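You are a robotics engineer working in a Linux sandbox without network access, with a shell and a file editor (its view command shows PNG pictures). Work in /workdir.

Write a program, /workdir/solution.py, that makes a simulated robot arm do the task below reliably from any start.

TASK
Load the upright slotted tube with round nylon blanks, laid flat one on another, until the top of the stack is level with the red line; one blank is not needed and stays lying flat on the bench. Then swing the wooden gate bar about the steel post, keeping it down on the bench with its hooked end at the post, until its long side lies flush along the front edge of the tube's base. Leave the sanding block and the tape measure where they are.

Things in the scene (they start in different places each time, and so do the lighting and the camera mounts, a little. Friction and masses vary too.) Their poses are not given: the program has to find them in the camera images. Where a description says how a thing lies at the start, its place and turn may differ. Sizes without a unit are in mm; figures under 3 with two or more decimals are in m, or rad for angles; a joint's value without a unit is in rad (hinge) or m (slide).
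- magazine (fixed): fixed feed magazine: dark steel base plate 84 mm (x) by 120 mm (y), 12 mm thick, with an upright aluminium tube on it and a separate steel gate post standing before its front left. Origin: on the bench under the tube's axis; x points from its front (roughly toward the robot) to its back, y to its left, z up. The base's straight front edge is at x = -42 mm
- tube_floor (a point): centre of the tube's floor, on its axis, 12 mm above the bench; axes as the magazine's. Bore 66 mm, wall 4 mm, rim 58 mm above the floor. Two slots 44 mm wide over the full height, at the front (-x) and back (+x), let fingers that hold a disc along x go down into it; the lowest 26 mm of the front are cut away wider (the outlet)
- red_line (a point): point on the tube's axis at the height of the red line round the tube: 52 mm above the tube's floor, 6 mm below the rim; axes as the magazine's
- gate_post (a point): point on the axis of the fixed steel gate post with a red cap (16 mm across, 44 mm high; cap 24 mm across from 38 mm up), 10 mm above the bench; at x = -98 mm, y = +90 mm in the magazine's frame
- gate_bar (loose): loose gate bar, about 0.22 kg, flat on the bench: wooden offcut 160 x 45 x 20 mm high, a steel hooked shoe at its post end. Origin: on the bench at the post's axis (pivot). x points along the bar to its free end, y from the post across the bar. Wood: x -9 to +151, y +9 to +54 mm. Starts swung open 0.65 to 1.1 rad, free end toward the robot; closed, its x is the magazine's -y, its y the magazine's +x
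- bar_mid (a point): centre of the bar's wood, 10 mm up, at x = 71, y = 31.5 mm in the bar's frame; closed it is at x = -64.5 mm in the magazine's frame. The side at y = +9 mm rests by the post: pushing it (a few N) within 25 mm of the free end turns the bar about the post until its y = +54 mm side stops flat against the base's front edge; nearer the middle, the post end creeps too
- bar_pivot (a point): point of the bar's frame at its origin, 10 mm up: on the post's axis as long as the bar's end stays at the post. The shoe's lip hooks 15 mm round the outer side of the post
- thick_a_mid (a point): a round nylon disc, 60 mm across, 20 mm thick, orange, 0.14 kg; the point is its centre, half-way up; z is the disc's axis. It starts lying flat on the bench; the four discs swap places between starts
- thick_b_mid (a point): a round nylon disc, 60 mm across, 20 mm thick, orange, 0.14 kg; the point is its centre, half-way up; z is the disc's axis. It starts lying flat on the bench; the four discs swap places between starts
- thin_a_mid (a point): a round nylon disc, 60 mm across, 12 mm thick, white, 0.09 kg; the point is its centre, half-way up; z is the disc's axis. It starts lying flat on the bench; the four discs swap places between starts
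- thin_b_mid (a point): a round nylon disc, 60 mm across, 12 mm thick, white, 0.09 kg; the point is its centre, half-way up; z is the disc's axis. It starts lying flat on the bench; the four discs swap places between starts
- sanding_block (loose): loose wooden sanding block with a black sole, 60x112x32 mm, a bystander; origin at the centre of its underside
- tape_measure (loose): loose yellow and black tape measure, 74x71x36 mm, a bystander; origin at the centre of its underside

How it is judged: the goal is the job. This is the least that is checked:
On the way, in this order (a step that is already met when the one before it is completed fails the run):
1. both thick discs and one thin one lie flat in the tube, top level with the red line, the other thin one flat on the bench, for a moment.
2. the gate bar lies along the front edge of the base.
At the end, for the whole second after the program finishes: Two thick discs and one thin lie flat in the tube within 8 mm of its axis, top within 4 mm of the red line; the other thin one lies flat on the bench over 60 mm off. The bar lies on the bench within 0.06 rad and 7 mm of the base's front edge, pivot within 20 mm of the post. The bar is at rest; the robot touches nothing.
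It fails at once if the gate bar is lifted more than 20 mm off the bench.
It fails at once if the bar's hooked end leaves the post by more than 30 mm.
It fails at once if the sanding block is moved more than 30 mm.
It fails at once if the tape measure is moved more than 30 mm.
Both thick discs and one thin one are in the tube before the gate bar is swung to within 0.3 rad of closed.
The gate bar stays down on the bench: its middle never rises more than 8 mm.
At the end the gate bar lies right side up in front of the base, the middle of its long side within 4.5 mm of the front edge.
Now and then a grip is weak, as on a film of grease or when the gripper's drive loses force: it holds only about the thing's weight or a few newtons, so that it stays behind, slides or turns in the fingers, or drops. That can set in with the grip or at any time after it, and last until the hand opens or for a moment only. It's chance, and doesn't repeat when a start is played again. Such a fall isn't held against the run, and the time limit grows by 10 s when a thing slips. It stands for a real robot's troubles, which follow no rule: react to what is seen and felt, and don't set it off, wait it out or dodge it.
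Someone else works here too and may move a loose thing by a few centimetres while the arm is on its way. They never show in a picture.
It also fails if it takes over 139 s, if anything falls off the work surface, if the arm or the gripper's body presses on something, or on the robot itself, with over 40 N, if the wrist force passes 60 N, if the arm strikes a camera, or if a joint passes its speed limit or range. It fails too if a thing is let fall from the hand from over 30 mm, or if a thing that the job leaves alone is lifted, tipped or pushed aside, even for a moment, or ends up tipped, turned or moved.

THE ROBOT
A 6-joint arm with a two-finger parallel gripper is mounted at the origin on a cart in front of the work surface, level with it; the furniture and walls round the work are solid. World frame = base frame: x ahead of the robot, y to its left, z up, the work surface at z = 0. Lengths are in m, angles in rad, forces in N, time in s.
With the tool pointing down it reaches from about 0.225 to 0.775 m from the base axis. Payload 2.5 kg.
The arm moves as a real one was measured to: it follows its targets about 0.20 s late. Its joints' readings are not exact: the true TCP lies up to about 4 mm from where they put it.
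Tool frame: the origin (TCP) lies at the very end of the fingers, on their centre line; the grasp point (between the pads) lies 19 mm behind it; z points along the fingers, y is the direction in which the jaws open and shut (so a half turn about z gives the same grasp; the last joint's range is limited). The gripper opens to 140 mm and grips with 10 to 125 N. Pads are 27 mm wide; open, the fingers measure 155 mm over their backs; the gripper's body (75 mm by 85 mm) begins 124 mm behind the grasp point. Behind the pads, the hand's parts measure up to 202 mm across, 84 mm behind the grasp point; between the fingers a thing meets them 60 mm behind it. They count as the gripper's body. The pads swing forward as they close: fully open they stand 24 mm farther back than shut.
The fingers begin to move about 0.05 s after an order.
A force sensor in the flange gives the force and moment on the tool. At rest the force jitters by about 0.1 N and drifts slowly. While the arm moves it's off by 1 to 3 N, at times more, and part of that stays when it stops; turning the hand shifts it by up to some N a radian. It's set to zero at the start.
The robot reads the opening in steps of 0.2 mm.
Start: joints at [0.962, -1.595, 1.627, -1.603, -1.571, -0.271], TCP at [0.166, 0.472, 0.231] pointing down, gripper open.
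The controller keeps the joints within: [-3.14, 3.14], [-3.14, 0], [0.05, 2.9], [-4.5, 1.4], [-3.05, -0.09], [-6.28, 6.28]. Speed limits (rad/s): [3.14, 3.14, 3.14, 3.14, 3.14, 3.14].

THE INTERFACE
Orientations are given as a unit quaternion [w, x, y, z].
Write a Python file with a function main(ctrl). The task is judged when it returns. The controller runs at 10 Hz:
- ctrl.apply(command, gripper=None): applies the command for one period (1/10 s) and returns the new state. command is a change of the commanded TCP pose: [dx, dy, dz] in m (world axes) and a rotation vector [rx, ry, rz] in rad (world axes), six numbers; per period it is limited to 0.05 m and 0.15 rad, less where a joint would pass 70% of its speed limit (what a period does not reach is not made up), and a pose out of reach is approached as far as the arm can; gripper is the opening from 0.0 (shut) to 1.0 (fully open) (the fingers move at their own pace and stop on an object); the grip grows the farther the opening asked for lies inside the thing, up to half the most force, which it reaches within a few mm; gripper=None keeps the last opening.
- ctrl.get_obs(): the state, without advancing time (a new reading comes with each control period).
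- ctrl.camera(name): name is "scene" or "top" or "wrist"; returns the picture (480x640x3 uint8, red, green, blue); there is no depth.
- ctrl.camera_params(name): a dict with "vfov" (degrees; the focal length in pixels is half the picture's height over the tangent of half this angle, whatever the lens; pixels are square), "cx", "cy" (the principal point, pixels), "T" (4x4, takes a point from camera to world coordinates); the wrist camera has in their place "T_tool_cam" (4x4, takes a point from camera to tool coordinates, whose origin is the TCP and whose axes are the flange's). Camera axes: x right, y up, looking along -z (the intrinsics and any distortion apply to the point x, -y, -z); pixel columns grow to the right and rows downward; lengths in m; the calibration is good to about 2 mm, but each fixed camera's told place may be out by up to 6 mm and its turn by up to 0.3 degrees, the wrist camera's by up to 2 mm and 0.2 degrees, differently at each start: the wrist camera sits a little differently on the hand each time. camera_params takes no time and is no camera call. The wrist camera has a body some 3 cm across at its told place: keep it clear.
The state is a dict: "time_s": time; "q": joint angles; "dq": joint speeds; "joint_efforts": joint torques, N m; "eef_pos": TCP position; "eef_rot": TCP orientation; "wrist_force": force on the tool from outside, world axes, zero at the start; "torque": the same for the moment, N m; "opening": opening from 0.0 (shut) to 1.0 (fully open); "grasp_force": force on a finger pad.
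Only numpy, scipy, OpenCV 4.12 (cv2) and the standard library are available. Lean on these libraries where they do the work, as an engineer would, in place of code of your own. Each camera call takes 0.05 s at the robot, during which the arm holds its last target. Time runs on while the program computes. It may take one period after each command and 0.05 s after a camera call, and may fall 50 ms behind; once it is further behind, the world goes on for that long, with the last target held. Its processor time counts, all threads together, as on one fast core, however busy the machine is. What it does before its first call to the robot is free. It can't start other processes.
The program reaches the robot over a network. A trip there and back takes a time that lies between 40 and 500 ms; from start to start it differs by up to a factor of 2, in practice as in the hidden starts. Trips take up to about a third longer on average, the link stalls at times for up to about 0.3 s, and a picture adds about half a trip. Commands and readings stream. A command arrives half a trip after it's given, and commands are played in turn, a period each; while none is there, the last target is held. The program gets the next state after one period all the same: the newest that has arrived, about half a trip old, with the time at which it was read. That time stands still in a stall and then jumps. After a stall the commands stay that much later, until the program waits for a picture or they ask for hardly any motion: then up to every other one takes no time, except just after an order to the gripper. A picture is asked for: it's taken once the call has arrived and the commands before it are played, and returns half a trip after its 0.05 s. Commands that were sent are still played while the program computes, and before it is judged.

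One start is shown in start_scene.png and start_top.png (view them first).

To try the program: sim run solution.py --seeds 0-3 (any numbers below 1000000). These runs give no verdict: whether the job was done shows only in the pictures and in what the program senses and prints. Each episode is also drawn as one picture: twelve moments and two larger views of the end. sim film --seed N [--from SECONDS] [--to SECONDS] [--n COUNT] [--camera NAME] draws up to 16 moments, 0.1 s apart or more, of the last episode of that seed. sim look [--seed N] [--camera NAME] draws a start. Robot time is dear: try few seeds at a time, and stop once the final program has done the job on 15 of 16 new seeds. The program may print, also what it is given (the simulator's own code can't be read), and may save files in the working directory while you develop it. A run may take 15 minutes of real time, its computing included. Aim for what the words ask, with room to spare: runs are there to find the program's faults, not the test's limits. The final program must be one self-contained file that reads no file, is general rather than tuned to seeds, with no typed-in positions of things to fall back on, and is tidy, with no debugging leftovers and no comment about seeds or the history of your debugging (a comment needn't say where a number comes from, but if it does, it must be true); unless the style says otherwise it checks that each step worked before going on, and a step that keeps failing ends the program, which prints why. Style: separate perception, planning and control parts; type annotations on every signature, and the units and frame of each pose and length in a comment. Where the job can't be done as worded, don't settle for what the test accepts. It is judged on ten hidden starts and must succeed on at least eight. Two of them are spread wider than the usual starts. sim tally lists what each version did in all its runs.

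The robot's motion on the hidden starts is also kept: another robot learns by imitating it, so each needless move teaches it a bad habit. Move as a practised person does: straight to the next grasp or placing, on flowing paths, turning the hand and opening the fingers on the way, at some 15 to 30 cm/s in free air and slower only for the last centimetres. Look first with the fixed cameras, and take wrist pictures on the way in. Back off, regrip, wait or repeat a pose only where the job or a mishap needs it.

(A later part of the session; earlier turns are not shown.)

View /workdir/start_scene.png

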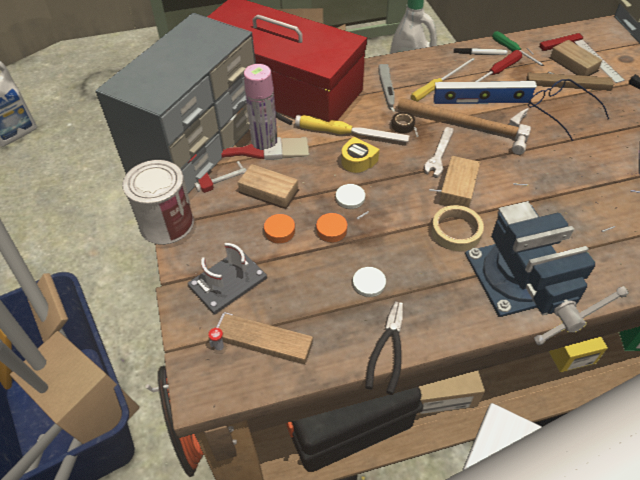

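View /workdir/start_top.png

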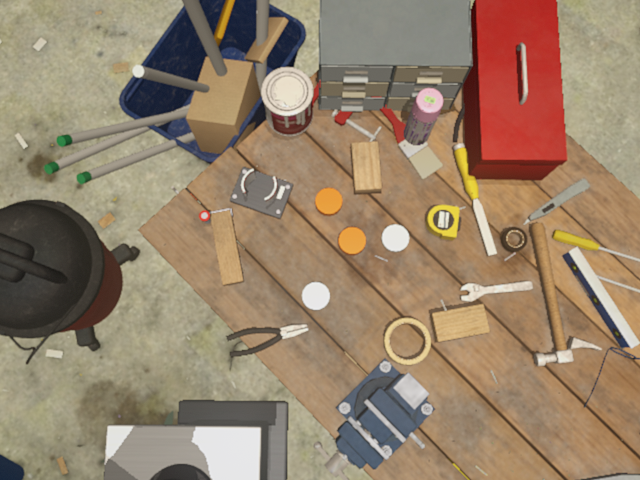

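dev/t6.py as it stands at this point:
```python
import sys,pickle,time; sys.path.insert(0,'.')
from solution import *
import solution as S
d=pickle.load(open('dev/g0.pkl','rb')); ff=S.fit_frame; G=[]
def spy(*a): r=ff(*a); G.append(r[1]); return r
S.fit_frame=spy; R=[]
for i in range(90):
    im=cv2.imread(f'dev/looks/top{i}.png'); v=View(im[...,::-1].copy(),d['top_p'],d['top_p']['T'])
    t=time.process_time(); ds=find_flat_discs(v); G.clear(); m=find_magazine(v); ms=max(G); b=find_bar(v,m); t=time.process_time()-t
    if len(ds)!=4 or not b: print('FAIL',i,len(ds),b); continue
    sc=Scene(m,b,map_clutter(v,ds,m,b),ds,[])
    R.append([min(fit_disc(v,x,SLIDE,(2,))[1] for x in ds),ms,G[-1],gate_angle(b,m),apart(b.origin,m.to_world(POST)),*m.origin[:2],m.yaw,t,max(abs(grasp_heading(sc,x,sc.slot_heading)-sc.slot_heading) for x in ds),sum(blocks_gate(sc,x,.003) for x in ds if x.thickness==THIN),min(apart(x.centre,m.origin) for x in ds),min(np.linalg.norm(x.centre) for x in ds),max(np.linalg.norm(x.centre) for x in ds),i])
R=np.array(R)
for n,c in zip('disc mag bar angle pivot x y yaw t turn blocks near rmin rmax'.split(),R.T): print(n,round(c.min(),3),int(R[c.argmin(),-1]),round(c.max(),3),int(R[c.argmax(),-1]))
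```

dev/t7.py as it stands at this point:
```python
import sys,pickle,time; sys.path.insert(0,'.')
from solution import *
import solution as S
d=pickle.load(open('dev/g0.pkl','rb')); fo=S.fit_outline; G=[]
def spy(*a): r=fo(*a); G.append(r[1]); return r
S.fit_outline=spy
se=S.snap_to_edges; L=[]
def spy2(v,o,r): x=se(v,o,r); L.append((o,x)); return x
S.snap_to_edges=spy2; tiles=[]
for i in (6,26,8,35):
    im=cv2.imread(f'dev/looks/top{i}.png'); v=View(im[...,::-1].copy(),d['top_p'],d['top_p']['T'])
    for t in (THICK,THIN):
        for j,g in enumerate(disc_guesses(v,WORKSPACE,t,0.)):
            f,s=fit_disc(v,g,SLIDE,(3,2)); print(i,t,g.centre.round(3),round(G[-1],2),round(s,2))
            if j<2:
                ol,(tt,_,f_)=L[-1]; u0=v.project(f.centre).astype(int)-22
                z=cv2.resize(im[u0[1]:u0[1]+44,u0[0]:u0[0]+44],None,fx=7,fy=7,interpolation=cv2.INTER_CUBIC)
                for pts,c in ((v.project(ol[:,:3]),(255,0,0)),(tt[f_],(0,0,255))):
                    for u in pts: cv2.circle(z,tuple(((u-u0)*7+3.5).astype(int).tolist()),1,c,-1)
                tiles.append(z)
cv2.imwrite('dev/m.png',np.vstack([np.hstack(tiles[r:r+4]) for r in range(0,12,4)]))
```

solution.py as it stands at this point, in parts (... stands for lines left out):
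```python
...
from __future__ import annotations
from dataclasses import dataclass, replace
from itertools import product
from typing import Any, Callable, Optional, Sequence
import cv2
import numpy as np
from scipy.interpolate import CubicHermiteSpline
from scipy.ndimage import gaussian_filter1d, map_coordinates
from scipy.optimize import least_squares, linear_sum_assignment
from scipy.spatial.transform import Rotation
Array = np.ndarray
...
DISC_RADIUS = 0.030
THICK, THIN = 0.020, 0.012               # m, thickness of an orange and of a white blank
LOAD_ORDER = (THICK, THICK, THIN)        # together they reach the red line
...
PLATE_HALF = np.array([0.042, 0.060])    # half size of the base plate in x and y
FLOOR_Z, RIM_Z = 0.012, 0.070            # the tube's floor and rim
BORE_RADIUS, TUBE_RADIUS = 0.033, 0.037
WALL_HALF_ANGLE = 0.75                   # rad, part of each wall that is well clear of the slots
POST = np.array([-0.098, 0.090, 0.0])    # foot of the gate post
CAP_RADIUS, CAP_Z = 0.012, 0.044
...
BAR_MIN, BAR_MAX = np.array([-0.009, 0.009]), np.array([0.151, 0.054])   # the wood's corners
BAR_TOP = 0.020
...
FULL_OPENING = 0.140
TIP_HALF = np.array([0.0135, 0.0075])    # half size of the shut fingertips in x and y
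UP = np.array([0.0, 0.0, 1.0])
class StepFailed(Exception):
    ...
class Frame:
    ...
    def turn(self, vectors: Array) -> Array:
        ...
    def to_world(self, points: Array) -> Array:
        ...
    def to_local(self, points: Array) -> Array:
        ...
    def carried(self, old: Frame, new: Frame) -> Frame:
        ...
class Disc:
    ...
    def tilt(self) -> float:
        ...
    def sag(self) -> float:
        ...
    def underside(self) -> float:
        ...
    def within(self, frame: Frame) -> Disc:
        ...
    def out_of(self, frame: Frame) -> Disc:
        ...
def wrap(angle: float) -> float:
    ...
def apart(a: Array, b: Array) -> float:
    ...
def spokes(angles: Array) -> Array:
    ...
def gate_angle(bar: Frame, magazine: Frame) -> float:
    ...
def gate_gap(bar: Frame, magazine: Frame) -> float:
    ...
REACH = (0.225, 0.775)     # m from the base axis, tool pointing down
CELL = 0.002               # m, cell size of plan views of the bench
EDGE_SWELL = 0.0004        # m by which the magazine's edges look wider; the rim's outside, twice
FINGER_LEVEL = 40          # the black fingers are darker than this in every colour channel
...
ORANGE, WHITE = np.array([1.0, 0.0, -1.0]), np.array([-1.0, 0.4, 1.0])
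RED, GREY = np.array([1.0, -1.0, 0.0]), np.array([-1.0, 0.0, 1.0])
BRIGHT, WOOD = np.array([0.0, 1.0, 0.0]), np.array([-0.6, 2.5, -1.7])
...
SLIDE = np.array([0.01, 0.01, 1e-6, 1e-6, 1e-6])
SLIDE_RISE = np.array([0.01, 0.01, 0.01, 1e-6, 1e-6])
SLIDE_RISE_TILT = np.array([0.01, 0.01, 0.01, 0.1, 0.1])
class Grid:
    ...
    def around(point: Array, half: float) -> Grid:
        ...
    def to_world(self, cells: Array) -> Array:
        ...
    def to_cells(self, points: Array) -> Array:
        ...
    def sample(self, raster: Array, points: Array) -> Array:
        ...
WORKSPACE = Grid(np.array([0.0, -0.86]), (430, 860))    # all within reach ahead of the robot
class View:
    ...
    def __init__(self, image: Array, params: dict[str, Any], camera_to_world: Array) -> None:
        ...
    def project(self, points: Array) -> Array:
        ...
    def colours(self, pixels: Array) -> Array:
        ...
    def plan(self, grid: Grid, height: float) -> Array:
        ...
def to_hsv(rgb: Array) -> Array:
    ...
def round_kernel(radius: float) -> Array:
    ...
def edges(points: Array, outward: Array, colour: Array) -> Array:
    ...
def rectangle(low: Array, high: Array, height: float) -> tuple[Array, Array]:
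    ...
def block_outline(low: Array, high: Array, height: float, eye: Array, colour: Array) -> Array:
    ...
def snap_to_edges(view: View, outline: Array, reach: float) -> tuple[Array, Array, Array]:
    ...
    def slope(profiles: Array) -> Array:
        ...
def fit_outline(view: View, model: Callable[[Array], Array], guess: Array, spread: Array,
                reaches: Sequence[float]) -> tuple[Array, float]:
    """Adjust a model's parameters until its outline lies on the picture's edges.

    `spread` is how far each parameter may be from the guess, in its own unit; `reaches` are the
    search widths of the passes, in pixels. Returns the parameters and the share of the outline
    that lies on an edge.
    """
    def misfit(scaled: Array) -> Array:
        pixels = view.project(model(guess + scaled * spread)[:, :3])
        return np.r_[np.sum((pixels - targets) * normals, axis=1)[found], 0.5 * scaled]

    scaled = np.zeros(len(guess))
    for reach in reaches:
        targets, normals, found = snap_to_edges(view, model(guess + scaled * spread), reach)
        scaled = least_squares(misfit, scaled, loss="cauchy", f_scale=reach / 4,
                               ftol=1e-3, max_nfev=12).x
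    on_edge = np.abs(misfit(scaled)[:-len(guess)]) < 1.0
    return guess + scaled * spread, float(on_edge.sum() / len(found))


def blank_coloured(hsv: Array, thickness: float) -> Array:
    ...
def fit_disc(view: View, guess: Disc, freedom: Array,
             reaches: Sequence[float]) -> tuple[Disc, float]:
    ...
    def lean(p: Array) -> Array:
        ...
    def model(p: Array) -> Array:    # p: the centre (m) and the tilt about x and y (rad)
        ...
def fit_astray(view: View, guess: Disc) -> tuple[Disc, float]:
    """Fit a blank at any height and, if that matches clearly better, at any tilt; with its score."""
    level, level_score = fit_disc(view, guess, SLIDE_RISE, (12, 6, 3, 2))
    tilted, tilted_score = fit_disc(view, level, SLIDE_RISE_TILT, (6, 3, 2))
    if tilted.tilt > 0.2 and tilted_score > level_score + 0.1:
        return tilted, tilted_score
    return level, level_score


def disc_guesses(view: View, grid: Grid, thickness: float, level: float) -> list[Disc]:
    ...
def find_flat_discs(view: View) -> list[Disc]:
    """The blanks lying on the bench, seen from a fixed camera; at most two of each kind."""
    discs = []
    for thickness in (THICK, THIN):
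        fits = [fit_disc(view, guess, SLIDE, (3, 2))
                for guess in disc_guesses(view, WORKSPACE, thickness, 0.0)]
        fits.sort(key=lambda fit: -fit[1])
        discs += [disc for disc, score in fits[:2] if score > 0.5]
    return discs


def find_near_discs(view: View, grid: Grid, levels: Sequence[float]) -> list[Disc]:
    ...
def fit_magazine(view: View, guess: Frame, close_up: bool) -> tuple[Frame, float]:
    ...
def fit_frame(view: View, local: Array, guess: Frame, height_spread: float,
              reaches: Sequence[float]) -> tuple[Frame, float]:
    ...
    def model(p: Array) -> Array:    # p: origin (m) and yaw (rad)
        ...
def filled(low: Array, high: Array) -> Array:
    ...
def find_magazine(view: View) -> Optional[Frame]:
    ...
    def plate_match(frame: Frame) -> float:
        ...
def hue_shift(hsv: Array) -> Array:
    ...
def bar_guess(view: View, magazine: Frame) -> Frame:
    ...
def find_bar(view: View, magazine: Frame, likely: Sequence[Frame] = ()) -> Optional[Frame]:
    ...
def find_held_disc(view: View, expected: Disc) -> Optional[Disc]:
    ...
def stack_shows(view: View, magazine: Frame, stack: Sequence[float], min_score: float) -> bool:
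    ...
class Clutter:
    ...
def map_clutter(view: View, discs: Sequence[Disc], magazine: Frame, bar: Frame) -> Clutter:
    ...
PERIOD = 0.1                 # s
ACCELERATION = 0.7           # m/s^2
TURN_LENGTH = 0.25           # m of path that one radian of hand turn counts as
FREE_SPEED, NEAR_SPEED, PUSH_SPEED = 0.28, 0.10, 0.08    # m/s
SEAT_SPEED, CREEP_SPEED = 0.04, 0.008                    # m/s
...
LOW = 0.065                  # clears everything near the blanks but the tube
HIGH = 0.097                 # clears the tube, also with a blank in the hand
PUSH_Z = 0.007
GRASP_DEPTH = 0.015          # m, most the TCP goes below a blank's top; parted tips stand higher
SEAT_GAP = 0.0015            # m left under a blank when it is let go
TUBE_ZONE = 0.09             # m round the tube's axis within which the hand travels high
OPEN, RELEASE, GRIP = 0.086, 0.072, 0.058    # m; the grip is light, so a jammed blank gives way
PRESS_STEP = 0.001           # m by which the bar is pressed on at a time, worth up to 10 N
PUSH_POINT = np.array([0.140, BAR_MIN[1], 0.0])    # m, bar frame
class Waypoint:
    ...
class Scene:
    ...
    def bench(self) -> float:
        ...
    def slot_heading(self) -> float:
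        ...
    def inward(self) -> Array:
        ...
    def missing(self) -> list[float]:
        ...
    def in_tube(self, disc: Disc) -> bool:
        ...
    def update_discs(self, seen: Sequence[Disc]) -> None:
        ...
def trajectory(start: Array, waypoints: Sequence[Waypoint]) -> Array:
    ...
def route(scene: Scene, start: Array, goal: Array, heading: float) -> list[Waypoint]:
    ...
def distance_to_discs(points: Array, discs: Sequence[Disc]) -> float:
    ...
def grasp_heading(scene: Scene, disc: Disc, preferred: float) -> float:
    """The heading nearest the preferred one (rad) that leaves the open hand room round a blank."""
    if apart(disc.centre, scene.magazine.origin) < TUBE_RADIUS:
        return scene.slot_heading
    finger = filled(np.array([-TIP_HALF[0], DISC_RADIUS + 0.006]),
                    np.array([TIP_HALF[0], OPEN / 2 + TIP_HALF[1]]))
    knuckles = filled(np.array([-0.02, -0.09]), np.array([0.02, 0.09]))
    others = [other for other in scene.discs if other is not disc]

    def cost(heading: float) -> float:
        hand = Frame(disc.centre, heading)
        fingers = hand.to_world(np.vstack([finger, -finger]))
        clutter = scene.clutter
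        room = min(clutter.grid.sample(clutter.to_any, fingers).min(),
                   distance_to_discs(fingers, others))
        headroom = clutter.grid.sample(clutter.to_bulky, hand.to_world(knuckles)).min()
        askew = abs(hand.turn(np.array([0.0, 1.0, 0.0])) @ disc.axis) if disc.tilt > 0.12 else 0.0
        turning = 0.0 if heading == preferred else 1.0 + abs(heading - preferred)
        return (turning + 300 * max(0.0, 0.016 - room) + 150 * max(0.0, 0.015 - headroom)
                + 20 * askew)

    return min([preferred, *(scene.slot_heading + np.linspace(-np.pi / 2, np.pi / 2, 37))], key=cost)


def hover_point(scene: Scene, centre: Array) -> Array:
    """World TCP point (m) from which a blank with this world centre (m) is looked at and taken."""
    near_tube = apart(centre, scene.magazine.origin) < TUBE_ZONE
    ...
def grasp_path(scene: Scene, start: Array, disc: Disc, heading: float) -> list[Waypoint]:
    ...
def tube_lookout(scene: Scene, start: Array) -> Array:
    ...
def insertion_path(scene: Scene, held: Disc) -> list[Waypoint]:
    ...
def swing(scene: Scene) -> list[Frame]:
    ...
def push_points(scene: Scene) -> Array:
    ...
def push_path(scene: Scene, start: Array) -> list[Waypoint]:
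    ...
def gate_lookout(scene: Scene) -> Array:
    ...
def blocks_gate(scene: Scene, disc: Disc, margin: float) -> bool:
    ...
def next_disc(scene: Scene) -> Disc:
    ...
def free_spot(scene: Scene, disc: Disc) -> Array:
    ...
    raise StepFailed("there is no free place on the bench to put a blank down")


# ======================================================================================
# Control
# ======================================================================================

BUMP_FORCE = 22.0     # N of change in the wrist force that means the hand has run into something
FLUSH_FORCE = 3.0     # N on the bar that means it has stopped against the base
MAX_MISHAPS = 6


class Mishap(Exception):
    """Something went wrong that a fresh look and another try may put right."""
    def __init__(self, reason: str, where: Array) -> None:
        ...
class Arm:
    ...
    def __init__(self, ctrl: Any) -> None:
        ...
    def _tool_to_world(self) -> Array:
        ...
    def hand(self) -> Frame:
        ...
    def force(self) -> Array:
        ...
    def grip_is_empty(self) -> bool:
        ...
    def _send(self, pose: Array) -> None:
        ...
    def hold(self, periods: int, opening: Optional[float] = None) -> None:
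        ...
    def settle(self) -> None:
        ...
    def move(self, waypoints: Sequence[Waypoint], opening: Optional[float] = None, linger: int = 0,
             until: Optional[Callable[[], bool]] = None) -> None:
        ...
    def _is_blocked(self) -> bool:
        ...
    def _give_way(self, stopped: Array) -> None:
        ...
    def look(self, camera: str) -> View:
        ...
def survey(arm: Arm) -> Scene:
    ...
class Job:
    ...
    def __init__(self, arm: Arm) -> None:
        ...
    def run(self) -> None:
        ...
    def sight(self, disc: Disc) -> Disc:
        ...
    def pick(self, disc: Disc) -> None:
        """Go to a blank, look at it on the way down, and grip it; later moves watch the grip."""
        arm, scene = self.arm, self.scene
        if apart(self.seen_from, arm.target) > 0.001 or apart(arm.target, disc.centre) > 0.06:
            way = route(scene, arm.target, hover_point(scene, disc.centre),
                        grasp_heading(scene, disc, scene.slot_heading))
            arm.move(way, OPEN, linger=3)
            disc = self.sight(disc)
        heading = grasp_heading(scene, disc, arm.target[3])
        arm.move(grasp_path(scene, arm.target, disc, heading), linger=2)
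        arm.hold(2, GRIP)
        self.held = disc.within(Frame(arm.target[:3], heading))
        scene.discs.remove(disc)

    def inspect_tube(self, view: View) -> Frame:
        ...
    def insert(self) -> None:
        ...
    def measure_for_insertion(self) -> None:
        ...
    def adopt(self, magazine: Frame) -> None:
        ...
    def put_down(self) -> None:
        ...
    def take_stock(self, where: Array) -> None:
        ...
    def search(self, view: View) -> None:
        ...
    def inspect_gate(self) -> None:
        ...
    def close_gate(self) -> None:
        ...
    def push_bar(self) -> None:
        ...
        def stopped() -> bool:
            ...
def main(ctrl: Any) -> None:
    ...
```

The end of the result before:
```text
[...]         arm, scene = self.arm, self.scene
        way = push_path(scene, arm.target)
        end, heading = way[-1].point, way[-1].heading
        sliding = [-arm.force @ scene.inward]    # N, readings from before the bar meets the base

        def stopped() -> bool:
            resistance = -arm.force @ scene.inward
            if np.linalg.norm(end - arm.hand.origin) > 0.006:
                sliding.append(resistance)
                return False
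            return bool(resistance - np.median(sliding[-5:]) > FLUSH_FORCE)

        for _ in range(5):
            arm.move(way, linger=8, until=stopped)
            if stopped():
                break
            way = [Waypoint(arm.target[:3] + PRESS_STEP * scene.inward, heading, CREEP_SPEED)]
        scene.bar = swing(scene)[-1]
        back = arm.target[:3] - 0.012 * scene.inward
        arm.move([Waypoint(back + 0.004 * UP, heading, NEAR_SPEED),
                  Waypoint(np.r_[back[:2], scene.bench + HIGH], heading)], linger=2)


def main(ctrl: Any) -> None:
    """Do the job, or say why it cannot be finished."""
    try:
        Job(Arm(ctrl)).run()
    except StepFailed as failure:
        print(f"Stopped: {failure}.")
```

```bash
cd /workdir; python3 - <<'E'
s=open('solution.py').read()
def rep(a,b):
    global s
    assert a in s,a
    s=s.replace(a,b)
rep("[:-len(guess)]) < 1.0","[:-len(guess)]) < reaches[-1] / 2")
rep("fit_disc(view, guess, SLIDE, (3, 2))","fit_disc(view, guess, SLIDE, (4, 3.5))")
rep("fits[:2] if score > 0.5","fits[:2] if score > 0.7")
rep("if apart(self.seen_from, arm.target) > 0.001 or apart","if not np.array_equal(self.seen_from, arm.target) or apart")
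rep("N of change in the wrist force that","N of wrist force that")
rep('"""Fit a blank at any height and, if that matches clearly better, at any tilt; with its score."""','"""Fit and score a blank at any height and, if that matches clearly better, at any tilt."""')
rep("    return min([preferred, *(scene.slot_heading + np.linspace(-np.pi / 2, np.pi / 2, 37))], key=cost)","    turns = np.linspace(-np.pi / 2, np.pi / 2, 37)\n    return min([preferred, *(scene.slot_heading + turns)], key=cost)")
open('solution.py','w').write(s)
E
python3 dev/t6.py | head -5; sed -i 's/SLIDE,(3,2)/SLIDE,(4,3.5)/; s/for i in (6,26,8,35)/for i in range(90)/; s/print(i,t,g.centre.round(3),round(G\[-1\],2),round(s,2))/print(round(s,1))/' dev/t7.py; python3 dev/t7.py | sort | uniq -c; sim run solution.py --seeds 100-103 | tee -a dev/final.txt
```

```text
FAIL 66 3 Frame(origin=array([ 5.52475360e-01,  2.34404133e-02, -2.67027279e-09]), yaw=-2.598997133649066)
disc 0.569 8 1.0 76
mag 0.668 42 0.952 0
bar 0.49 12 0.959 7
angle 0.652 49 1.11 13
     15 0.0
     35 0.1
     67 0.2
     42 0.3
     23 0.4
     69 0.5
     19 0.6
      3 0.7
      9 0.8
     16 0.9
    332 1.0
seed 100: ran (38.81 s, 1.23 s of it while the program computed)
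  peaks (forces smoothed over 0.04 s; joint_speed as a share of its limit): {'wrist_N': 11.04, 'joint_speed': 0.26}
  printed:
    7.6 s: the blank slipped out of the fingers
    Done: the stack is at the red line; the bar lies 0.1 mm and 0.002 rad from the base's edge.
seed 101: ran (37.13 s, 1.69 s of it while the program computed)
  peaks (forces smoothed over 0.04 s; joint_speed as a share of its limit): {'wrist_N': 11.37, 'joint_speed': 0.29}
  printed:
    Done: the stack is at the red line; the bar lies -0.2 mm and 0.004 rad from the base's edge.
seed 102: ran (40.72 s, 1.92 s of it while the program computed)
  peaks (forces smoothed over 0.04 s; joint_speed as a share of its limit): {'wrist_N': 8.5, 'joint_speed': 0.25}; upsets: ['thick_a was moved 26 mm at 5.0 s']
  printed:
    16.9 s: the blank slipped out of the fingers
    Done: the stack is at the red line; the bar lies -0.2 mm and -0.001 rad from the base's edge.
seed 103: ran (35.58 s, 1.77 s of it while the program computed)
  peaks (forces smoothed over 0.04 s; joint_speed as a share of its limit): {'wrist_N': 11.07, 'joint_speed': 0.28}; upsets: ['thick_a was moved 18 mm at 4.2 s']
  printed:
    Done: the stack is at the red line; the bar lies 0.2 mm and 0.000 rad from the base's edge.
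seed 100 drawn, picture: /workdir/pics/film_19_100.png
seed 101 drawn, picture: /workdir/pics/film_19_101.png
seed 102 drawn, picture: /workdir/pics/film_19_102.png
seed 103 drawn, picture: /workdir/pics/film_19_103.png
4 run
```

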